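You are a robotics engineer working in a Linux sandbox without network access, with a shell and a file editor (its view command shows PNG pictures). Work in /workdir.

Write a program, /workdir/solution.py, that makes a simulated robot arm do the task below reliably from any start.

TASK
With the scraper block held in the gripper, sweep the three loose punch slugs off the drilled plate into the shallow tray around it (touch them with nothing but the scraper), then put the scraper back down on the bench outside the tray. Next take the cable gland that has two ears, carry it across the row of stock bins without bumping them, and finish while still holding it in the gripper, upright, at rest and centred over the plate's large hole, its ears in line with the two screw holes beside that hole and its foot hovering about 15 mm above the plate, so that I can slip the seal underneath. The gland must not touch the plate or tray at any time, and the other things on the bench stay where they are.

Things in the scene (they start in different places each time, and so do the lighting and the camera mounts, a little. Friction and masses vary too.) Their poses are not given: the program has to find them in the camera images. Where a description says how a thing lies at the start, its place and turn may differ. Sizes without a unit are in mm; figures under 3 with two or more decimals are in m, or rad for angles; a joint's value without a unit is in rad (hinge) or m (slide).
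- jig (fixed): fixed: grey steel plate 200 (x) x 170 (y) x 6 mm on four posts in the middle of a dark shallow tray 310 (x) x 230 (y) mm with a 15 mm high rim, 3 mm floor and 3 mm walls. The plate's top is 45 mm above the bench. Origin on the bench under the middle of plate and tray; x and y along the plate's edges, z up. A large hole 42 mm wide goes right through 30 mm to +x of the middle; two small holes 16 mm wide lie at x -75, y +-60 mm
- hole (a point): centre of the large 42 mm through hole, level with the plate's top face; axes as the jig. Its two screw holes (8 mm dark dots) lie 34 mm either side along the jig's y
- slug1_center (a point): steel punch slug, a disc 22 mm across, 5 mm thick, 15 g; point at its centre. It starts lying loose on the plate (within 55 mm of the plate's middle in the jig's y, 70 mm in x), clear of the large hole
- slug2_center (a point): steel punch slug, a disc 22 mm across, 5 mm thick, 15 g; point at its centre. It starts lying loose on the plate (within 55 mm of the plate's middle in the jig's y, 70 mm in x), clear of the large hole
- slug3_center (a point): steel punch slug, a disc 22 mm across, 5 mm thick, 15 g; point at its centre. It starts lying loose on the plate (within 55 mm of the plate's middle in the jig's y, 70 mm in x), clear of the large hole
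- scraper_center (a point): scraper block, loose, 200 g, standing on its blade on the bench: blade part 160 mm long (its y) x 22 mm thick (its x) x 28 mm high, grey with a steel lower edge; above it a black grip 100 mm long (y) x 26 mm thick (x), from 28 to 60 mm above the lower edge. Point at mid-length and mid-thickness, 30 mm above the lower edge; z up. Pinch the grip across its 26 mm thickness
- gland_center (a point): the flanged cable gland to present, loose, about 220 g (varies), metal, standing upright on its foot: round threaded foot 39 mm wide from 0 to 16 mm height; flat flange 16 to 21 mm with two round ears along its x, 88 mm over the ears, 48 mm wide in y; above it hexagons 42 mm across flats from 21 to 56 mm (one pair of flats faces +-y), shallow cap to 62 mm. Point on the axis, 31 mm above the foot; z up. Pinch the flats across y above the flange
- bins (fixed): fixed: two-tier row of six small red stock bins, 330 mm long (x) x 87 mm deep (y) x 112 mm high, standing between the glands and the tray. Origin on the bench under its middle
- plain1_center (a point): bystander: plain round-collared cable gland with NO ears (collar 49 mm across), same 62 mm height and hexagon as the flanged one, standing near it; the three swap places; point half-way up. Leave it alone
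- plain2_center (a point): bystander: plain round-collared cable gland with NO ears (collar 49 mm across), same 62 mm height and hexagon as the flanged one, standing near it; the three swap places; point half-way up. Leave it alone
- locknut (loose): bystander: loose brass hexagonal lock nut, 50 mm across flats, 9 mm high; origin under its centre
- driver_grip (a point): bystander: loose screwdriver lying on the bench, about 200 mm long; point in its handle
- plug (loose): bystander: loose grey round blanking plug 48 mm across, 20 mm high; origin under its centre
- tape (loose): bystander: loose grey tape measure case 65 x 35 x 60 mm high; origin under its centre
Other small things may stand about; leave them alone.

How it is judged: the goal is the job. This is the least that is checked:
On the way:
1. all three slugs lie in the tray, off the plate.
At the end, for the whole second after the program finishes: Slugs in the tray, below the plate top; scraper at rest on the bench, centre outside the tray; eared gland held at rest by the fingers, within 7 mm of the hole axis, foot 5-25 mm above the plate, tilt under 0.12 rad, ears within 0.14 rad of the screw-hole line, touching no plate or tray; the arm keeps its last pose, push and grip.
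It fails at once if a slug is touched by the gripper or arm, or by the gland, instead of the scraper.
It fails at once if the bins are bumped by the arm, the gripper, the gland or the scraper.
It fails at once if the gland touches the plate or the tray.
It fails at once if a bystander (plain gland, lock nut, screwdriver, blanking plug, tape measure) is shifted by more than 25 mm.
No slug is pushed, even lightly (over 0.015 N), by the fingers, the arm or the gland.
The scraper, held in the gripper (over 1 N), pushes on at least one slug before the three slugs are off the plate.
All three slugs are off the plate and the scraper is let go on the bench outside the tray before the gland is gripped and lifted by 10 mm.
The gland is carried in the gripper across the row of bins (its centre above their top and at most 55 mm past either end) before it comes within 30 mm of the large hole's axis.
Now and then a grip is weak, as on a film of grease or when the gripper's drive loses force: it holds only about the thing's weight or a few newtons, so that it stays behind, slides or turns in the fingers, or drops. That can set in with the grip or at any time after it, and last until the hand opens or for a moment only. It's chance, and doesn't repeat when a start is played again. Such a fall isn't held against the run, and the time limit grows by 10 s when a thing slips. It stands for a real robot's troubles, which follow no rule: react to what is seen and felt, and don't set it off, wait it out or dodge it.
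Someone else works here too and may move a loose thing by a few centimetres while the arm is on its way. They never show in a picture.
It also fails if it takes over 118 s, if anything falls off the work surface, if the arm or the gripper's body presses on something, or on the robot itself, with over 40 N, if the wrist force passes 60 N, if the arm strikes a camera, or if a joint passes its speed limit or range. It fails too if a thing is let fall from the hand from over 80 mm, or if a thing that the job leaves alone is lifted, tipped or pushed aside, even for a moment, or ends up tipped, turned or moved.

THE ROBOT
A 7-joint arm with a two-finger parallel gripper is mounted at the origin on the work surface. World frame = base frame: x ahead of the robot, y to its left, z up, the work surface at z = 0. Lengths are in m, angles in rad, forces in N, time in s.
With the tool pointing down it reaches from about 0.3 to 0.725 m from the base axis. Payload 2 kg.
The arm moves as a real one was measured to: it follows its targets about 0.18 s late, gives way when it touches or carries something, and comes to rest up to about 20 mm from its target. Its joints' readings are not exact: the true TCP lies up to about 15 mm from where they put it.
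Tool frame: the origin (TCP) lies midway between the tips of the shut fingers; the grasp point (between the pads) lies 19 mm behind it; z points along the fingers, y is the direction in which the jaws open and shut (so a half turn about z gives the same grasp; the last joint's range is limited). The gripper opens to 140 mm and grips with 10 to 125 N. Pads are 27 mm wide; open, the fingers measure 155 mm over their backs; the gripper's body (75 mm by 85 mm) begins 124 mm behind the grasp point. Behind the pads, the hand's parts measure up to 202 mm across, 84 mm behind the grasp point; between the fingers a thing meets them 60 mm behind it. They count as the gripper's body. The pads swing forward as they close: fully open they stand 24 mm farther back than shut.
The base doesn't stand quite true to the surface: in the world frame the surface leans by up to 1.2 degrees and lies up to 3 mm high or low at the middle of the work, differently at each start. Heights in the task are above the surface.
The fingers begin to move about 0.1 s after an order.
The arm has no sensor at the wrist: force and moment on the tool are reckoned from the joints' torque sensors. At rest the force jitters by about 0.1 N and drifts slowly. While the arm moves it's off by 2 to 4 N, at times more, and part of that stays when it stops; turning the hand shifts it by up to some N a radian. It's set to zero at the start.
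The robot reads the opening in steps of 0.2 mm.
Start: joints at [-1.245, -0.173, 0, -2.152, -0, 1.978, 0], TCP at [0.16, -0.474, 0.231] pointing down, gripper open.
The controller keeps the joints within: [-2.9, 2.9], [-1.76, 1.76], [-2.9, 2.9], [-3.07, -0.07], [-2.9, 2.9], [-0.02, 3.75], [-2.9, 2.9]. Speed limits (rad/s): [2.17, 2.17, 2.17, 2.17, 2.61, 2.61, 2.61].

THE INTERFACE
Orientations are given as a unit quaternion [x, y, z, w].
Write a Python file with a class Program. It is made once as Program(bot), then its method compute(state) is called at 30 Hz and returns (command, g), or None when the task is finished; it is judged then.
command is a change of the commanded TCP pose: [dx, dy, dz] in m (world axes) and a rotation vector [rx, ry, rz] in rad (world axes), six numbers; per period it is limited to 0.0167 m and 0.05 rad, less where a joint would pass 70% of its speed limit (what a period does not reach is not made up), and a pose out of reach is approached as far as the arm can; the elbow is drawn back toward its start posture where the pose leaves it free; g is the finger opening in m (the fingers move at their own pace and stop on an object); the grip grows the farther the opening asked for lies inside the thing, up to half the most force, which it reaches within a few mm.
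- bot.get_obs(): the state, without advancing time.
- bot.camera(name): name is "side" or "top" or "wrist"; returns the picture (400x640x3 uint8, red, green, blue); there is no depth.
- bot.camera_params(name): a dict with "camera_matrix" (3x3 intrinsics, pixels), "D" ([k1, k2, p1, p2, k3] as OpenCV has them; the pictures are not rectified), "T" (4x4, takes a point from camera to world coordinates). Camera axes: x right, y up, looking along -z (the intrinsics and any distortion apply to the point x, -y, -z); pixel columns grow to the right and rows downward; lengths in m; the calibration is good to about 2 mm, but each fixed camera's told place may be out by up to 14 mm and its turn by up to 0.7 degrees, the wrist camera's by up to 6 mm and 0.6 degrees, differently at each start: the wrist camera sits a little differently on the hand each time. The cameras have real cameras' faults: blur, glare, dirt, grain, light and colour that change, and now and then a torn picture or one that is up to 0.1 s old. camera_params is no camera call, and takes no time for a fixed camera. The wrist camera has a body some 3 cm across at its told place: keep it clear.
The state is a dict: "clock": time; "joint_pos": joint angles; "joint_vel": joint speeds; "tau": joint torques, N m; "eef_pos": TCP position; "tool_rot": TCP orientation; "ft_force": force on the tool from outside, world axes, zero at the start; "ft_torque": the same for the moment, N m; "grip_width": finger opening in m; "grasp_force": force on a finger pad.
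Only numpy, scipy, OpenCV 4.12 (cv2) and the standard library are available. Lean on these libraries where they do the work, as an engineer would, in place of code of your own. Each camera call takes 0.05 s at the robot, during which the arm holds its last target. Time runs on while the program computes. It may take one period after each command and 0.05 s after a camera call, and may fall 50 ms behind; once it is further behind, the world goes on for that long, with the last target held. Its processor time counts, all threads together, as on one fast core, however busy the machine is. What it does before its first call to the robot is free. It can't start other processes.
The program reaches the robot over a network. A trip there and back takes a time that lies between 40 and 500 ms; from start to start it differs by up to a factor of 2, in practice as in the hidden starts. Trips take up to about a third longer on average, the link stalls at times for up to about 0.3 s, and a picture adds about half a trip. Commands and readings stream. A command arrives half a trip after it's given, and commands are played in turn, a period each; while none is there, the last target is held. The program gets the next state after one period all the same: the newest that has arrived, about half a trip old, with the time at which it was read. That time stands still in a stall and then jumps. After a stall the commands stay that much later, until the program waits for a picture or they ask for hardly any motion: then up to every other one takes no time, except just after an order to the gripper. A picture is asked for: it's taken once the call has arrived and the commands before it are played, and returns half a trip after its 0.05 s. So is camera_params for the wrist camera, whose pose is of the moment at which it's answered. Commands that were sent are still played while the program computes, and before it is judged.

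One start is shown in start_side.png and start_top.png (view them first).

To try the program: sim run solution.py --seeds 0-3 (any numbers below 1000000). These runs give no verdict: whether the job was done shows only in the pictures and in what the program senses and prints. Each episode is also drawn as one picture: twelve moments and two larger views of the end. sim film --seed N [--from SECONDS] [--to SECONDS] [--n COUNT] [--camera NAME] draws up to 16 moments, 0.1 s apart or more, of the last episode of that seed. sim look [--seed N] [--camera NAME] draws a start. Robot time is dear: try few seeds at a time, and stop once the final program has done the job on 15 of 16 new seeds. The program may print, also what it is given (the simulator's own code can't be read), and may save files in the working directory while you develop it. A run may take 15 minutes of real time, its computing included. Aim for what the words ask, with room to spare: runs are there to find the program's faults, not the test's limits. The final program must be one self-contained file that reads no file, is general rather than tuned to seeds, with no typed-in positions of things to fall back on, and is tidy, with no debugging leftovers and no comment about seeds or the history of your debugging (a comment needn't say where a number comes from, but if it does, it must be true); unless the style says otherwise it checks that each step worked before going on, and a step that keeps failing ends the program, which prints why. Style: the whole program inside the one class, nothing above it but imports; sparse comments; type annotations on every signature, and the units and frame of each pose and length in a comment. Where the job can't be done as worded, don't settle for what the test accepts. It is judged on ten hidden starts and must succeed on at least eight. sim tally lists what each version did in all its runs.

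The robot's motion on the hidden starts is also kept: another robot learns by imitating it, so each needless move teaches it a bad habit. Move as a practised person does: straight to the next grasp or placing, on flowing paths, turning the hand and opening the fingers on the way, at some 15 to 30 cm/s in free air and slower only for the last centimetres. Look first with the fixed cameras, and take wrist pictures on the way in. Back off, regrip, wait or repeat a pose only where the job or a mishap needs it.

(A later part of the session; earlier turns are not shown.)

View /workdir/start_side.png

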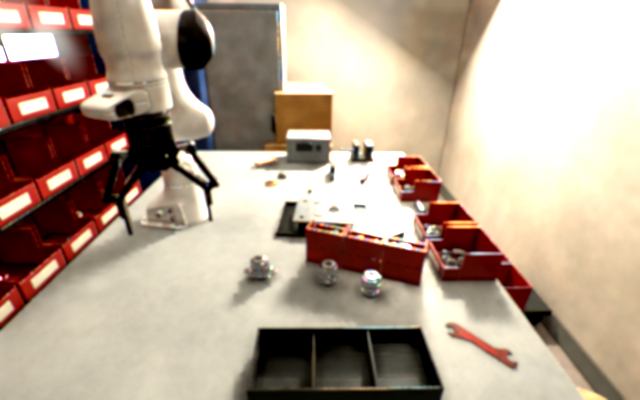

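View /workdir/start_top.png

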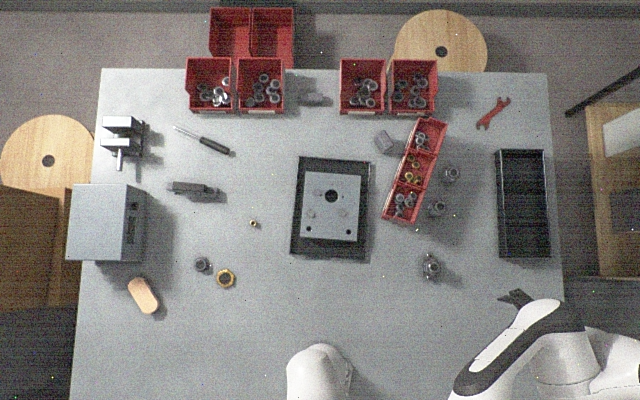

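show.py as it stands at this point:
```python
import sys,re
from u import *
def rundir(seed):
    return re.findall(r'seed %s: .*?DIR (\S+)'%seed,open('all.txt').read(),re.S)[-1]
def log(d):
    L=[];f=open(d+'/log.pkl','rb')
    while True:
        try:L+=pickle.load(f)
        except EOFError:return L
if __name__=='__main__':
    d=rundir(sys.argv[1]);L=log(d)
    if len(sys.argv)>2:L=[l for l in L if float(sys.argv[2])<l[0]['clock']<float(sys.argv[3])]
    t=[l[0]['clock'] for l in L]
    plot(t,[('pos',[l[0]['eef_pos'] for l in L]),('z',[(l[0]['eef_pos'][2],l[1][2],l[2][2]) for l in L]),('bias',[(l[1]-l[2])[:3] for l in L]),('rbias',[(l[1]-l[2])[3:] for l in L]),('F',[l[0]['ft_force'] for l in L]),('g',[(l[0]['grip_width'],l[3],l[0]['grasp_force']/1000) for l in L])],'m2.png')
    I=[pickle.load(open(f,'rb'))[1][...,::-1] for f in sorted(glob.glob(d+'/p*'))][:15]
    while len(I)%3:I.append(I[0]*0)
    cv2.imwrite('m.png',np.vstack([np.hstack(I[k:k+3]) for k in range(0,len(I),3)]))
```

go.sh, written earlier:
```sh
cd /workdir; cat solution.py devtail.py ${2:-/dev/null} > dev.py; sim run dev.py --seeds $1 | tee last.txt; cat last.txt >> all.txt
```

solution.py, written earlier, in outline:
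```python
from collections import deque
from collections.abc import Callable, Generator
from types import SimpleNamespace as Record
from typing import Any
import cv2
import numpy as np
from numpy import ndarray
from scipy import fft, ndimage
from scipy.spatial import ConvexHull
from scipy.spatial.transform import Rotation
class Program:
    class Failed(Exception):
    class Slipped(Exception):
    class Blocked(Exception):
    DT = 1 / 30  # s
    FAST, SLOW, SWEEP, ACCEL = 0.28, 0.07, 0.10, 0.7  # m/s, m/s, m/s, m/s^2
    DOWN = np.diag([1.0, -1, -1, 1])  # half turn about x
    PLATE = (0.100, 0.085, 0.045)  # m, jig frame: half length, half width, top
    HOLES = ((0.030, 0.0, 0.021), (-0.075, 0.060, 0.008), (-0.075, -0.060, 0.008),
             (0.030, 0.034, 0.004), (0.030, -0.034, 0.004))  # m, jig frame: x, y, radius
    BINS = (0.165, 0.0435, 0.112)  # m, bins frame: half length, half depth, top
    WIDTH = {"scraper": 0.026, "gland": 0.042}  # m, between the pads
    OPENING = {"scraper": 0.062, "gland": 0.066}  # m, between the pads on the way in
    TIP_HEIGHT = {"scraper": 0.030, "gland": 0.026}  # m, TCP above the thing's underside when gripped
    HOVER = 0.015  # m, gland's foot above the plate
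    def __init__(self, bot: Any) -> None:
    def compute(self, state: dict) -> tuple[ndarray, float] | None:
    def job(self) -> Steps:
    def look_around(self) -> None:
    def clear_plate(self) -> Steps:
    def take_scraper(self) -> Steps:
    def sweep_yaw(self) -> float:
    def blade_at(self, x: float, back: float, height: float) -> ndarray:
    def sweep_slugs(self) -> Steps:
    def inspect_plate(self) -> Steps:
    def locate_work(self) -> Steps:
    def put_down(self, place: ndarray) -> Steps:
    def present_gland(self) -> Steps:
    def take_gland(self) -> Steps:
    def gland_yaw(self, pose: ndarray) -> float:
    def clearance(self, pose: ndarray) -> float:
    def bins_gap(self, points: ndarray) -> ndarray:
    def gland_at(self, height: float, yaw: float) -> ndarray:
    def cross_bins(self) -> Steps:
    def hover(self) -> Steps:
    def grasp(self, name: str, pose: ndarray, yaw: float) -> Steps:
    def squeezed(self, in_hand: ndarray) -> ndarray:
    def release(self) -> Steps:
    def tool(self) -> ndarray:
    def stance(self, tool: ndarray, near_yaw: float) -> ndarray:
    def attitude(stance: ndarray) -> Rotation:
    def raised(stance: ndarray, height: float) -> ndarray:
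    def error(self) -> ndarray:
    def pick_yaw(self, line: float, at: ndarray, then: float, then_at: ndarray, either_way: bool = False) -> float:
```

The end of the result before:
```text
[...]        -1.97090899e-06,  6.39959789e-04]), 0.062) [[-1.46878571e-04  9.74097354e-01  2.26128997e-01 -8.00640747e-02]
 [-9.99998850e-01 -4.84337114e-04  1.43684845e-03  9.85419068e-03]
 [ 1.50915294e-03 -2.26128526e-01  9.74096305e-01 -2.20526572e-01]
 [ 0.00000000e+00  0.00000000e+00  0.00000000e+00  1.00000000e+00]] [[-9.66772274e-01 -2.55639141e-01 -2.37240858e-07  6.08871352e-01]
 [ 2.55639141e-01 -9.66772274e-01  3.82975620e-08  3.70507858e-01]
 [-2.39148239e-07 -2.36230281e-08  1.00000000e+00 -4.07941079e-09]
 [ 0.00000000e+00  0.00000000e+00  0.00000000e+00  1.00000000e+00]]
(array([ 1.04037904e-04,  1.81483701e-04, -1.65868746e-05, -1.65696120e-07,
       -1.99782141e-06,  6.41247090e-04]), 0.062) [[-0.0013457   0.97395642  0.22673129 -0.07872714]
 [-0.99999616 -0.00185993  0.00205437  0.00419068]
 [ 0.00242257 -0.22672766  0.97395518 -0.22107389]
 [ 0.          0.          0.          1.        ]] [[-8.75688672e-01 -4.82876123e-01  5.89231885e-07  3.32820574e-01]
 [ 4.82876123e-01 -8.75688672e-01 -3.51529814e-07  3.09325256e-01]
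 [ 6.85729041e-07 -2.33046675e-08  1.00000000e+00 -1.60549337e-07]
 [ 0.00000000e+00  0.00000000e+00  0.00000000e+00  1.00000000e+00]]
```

```bash
cd /workdir; bash go.sh 1; python3 show.py 1
```

View /workdir/m.png

View /workdir/m2.png

```text
seed 1: ran (34.88 s, 0.32 s of it while the program computed)
  peaks (forces smoothed over 0.04 s; joint_speed as a share of its limit): {'wrist_N': 6.34, 'joint_speed': 0.45}
  printed:
    DIR /workdir/d/run_1799218532_9734
    0.7 cal True [ 0.0041  0.0042 -0.004   0.0019 -0.0005  0.001 ]
    5.8 scraper (array([ 0.3584,  0.2923, -0.0169]), array([-0.0306,  0.0028, -0.0559]), array([0.4481])) trips [0.3  0.32 0.33]
    7.9 grasp scraper True err [ 0.0014  0.0048  0.0017 -0.0002  0.0114  0.0005] w 0.0254 F 31.8
    10.8 held True 0.47 [ 0.0018  0.0028  0.0023 -0.006   0.0012  0.0018]
    10.8 jig False 0.29 [ 0. -0. -0.  0. -0. -0.]
    11.5 held True 0.49 [ 0.0001 -0.     -0.0003 -0.0062  0.0011  0.0023]
    11.5 jig True 0.84 [ 0.0147 -0.0251  0.0203 -0.0056 -0.0023 -0.008 ]
    11.5 slugs [array([ 0.0514, -0.0507]), array([-0.062 , -0.0246])]
    16.9 held True 0.53 [-0.     -0.0004 -0.0006 -0.0048  0.0012  0.0015]
    16.9 jig True 0.89 [-0.0014 -0.0025  0.0026 -0.0007  0.0031 -0.0019]
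    16.9 slugs [array([0.0705, 0.0333]), array([ 0.0514, -0.0507]), array([-0.0623, -0.0248])]
    3 slug(s) still on the plate: sweeping again.
    22.4 held True 0.52 [ 0.0001 -0.0001 -0.0003 -0.0038  0.0008  0.0015]
    22.4 jig True 0.87 [-0.0019  0.0001 -0.0039  0.0009 -0.0014 -0.0035]
    22.4 slugs [array([-0.062 , -0.0255]), array([ 0.0514, -0.0506])]
    2 slug(s) still on the plate: sweeping again.
    28.0 held True 0.54 [-0.0001 -0.0003 -0.0004 -0.0028  0.0009  0.0002]
    28.0 jig True 0.89 [0.0021 0.0009 0.0037 0.0005 0.0013 0.005 ]
    28.0 slugs [array([0.0705, 0.0333]), array([ 0.0514, -0.0505])]
    2 slug(s) still on the plate: sweeping again.
    33.4 held True 0.53 [ 0.0001  0.0001 -0.0001 -0.0021  0.0007  0.0007]
    33.4 jig True 0.87 [-0.002  -0.001  -0.0033 -0.0013 -0.0011 -0.0043]
    33.4 slugs [array([ 0.0514, -0.0507]), array([-0.0622, -0.0252])]
    2 slug(s) still on the plate: sweeping again.
    Stopped: slugs stay on the plate.
seed 1 drawn, picture: /workdir/pics/film_4_1.png
1 run
```

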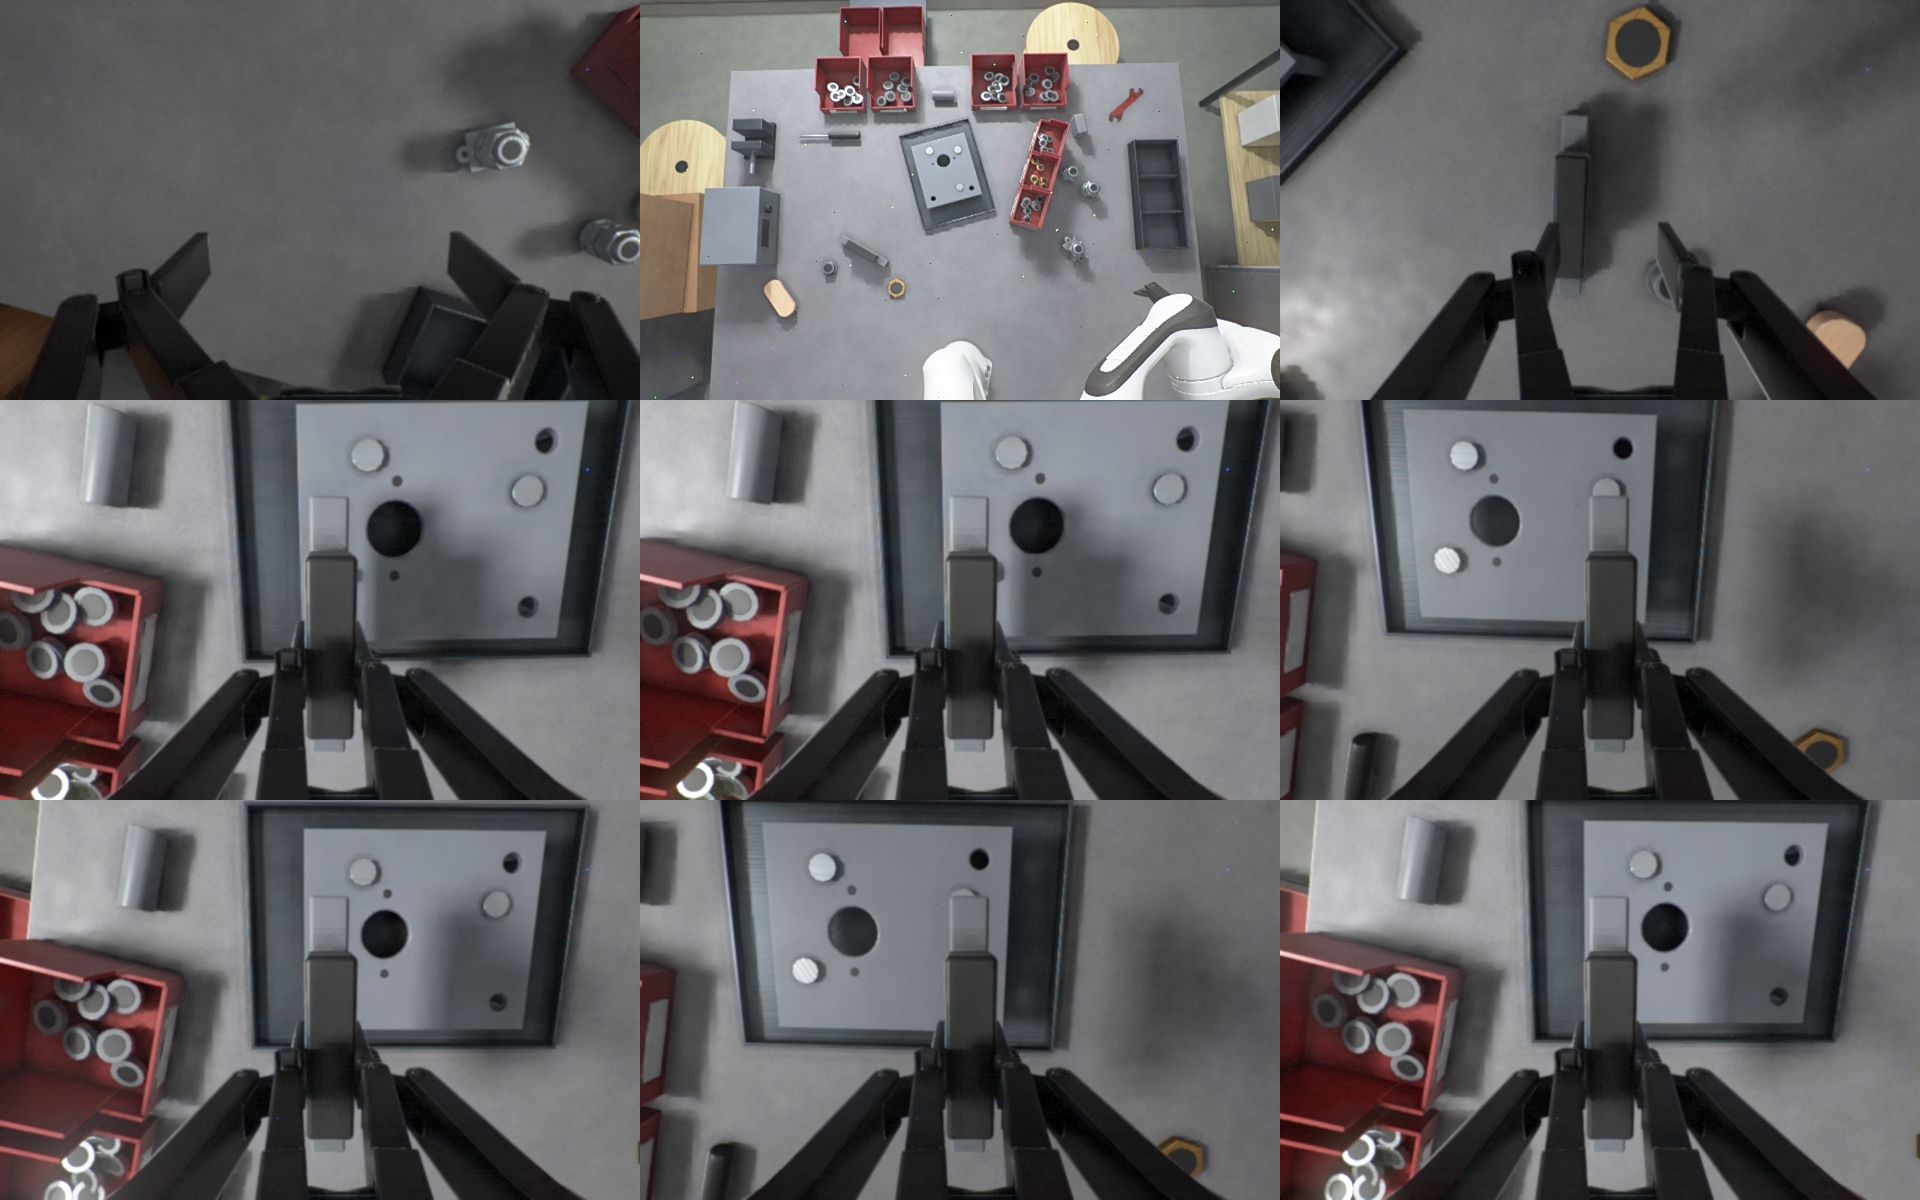

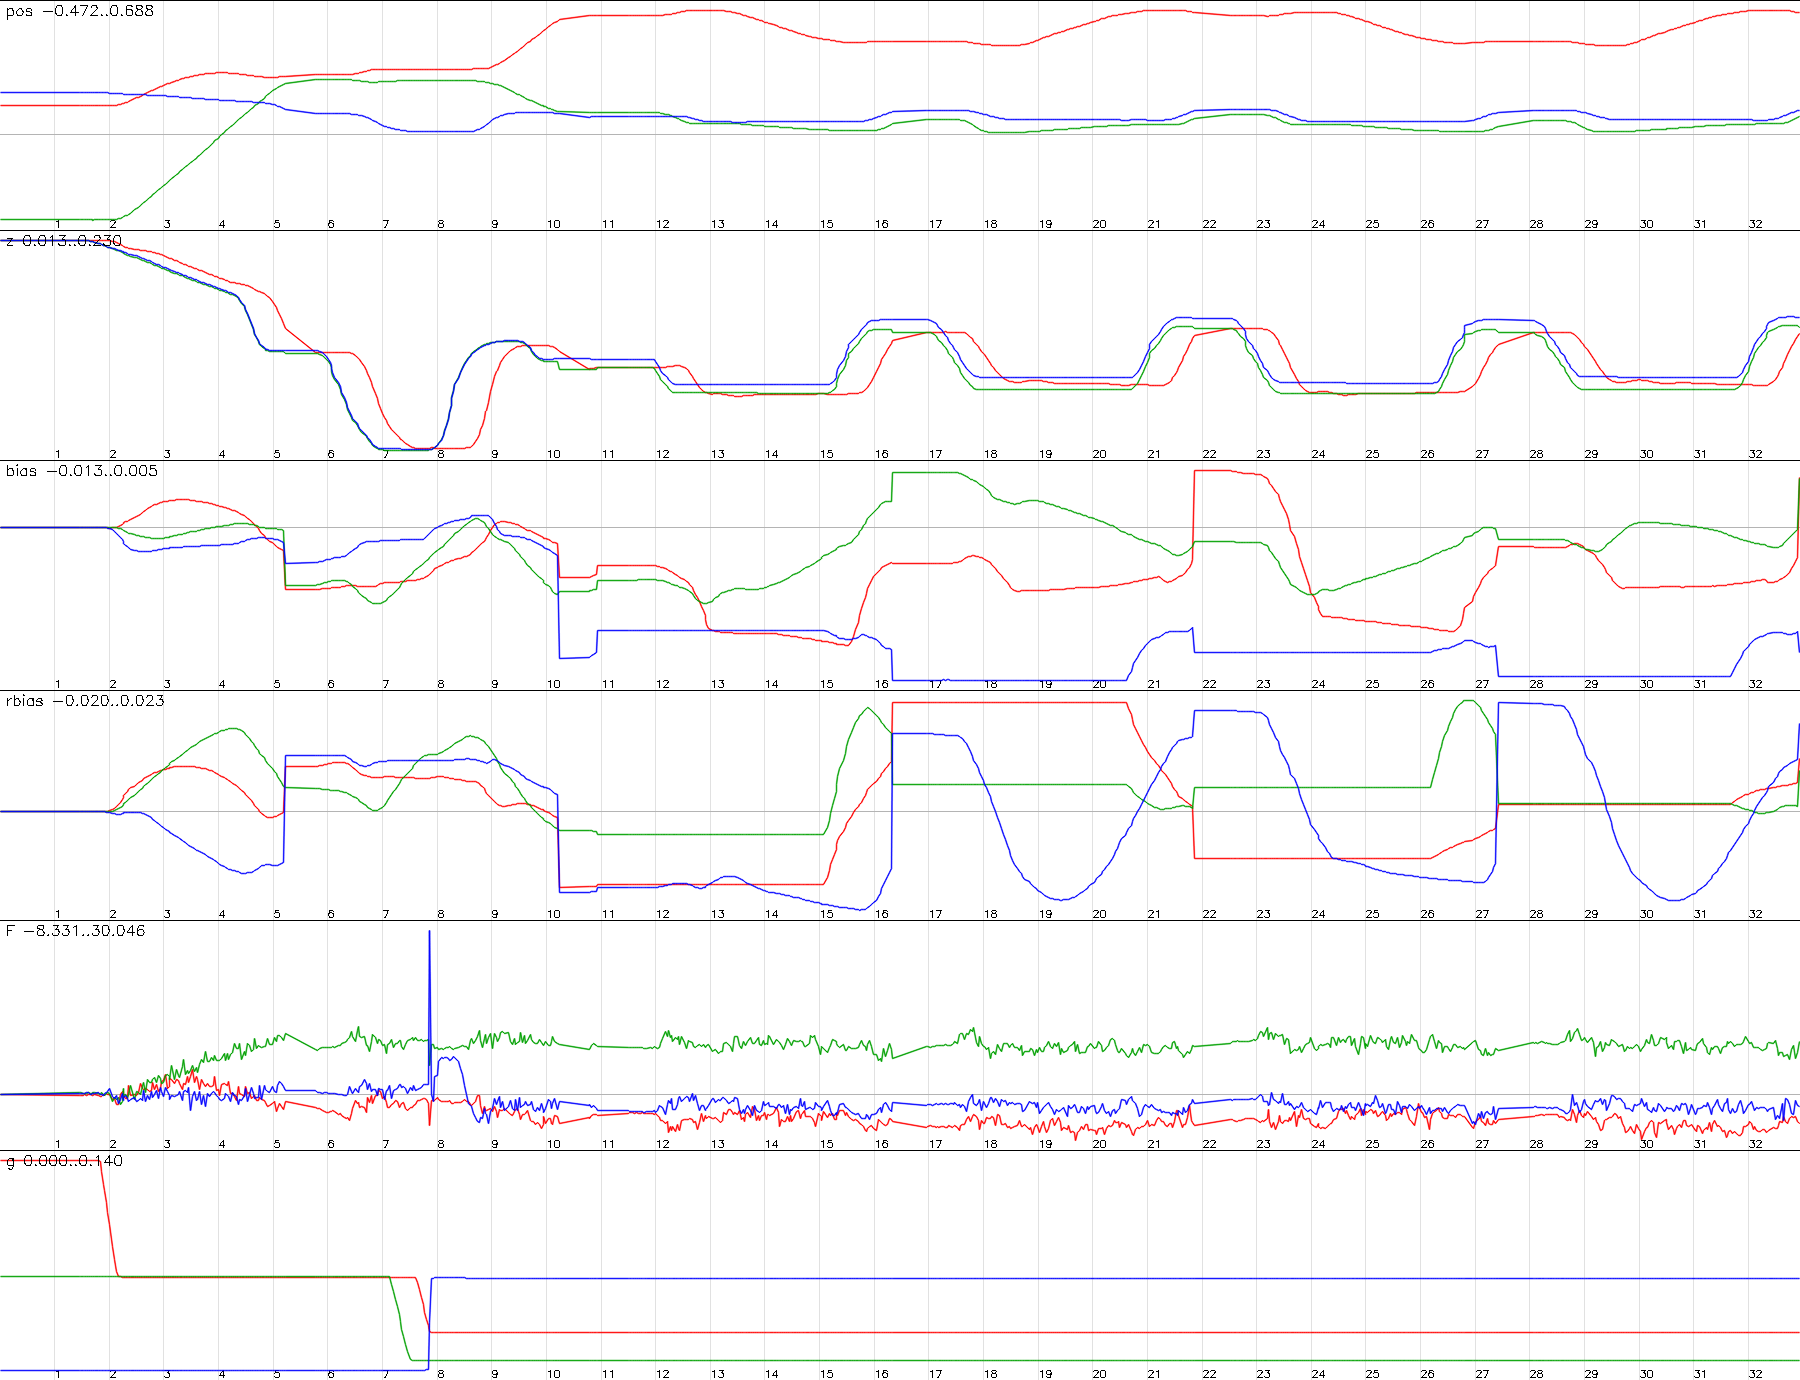

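```bash
cd /workdir; cat > rp.py <<'E'
from show import *
import solution
from collections import deque
np.set_printoptions(precision=4,suppress=True,linewidth=200)
def load(f):
    name,rgb,keep=pickle.load(open(f,'rb'));P=solution.Program(None);vars(P).update(keep)
    if name=='top': return P,P.make_view(rgb,P.top_params,P.top_eye,[])
    tool=P.tool()
    return P,P.make_view(rgb,P.wrist_params,tool@P.mount,[P.solid(P.apply(tool,x)) for x in P.hand_parts(P.state['grip_width'])])
def draw(P,v,items,k=3):
    o=cv2.resize(v.rgb[...,::-1],None,fx=k,fy=k,interpolation=cv2.INTER_CUBIC)
    o=(np.clip(o/np.percentile(o,97),0,1)**.8*255).astype('u1')
    for m,pose,c in items:
        for u in P.project(v,pose,P.visible(v,P.models[m],pose)[:,:3]): cv2.circle(o,tuple(((u+.5)*k).astype(int)),1,c,-1)
    return o
E
python3 -c "
from rp import *
d=rundir(1)
P,v=load(d+'/p03.pkl');print(P.state['eef_pos'])
r=P.find_scraper(v,P.scrapers[0]);print(r[:3,3])
m=P.models['scraper']
for dz in np.arange(-.01,.03,.004):
    ray=v.eye[:3,3]-r[:3,3]-[0,0,.05];q=P.frame(*(ray/ray[2]*dz))@r;q,s=P.refine(v,m,q,q,np.array([.02,.02,.02,.015,.015,.1]));print(q[:3,3],s)
a=draw(P,v,[('scraper',r,(0,255,0))])[200:1100,600:1200]
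P,v=load(d+'/p06.pkl');b=draw(P,v,[('scraper',P.tool()@P.in_hand,(0,255,0))])[200:1100,700:1300]
cv2.imwrite('m.png',np.hstack([a,b]))
for l in log(d):
    if 4.7<l[0]['clock']<6.1:print(round(l[0]['clock'],3),l[0]['eef_pos'],l[2][:3])
"
```

View /workdir/m.png

```text
[0.3296 0.3048 0.1132]
[ 0.3573  0.2927 -0.0083]
[ 0.3618  0.295  -0.0258] 0.3967389494908407
[ 0.3579  0.293  -0.015 ] 0.37049288052853385
[ 0.3577  0.2926 -0.0076] 0.41404740766168463
[ 0.3577  0.2921 -0.0044] 0.4364994703714466
[ 0.3576  0.2919 -0.0021] 0.4544956739535326
[0.3574 0.2917 0.0016] 0.4468339040284056
[0.3553 0.289  0.0083] 0.3847026923613828
[0.354  0.2879 0.0116] 0.4089070354442125
[0.3537 0.2879 0.0119] 0.41469260757137155
[0.3537 0.2879 0.0119] 0.4094588530762789
4.725 [0.3204 0.1736 0.1768] [0.3308 0.2995 0.1261]
4.75 [0.3196 0.1801 0.1762] [0.3316 0.3024 0.1231]
4.783 [0.3186 0.1887 0.1755] [0.3323 0.3047 0.1208]
4.833 [0.3174 0.2016 0.1742] [0.3329 0.3065 0.119 ]
4.867 [0.3168 0.2102 0.1732] [0.3334 0.3078 0.1176]
4.867 [0.3168 0.2102 0.1732] [0.3335 0.3087 0.1168]
4.9 [0.3163 0.2186 0.172 ] [0.3338 0.3092 0.1163]
4.933 [0.3159 0.227  0.1703] [0.334  0.3094 0.1161]
4.992 [0.3158 0.2412 0.1665] [0.3342 0.3096 0.116 ]
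5.025 [0.3161 0.2487 0.1636] [0.3344 0.3096 0.116 ]
5.058 [0.3168 0.2556 0.1602] [0.3345 0.3096 0.116 ]
5.083 [0.3175 0.2604 0.1573] [0.3346 0.3096 0.116 ]
5.117 [0.3186 0.2662 0.1531] [0.3347 0.3097 0.1161]
5.15 [0.3198 0.2714 0.1485] [0.3348 0.3097 0.1162]
5.183 [0.321  0.2761 0.1437] [0.3349 0.3098 0.1163]
5.217 [0.3222 0.2803 0.1389] [0.335  0.3097 0.1162]
5.783 [0.3297 0.305  0.1134] [0.3352 0.3096 0.116 ]
5.808 [0.3298 0.3051 0.1136] [0.3357 0.3094 0.1155]
5.842 [0.3299 0.3053 0.1137] [0.3365 0.3089 0.1147]
5.908 [0.3299 0.3054 0.1138] [0.3379 0.3083 0.1134]
5.942 [0.3298 0.3054 0.1138] [0.3398 0.3074 0.1117]
5.975 [0.3298 0.3054 0.1138] [0.3423 0.3062 0.1094]
6.008 [0.3298 0.3054 0.1139] [0.3453 0.3049 0.1068]
6.042 [0.3298 0.3054 0.1138] [0.3486 0.3034 0.1039]
6.067 [0.3298 0.3054 0.1139] [0.352  0.3019 0.1006]
6.067 [0.3298 0.3054 0.1139] [0.3553 0.3005 0.0969]
6.092 [0.3299 0.3054 0.1139] [0.3581 0.2992 0.0927]
```

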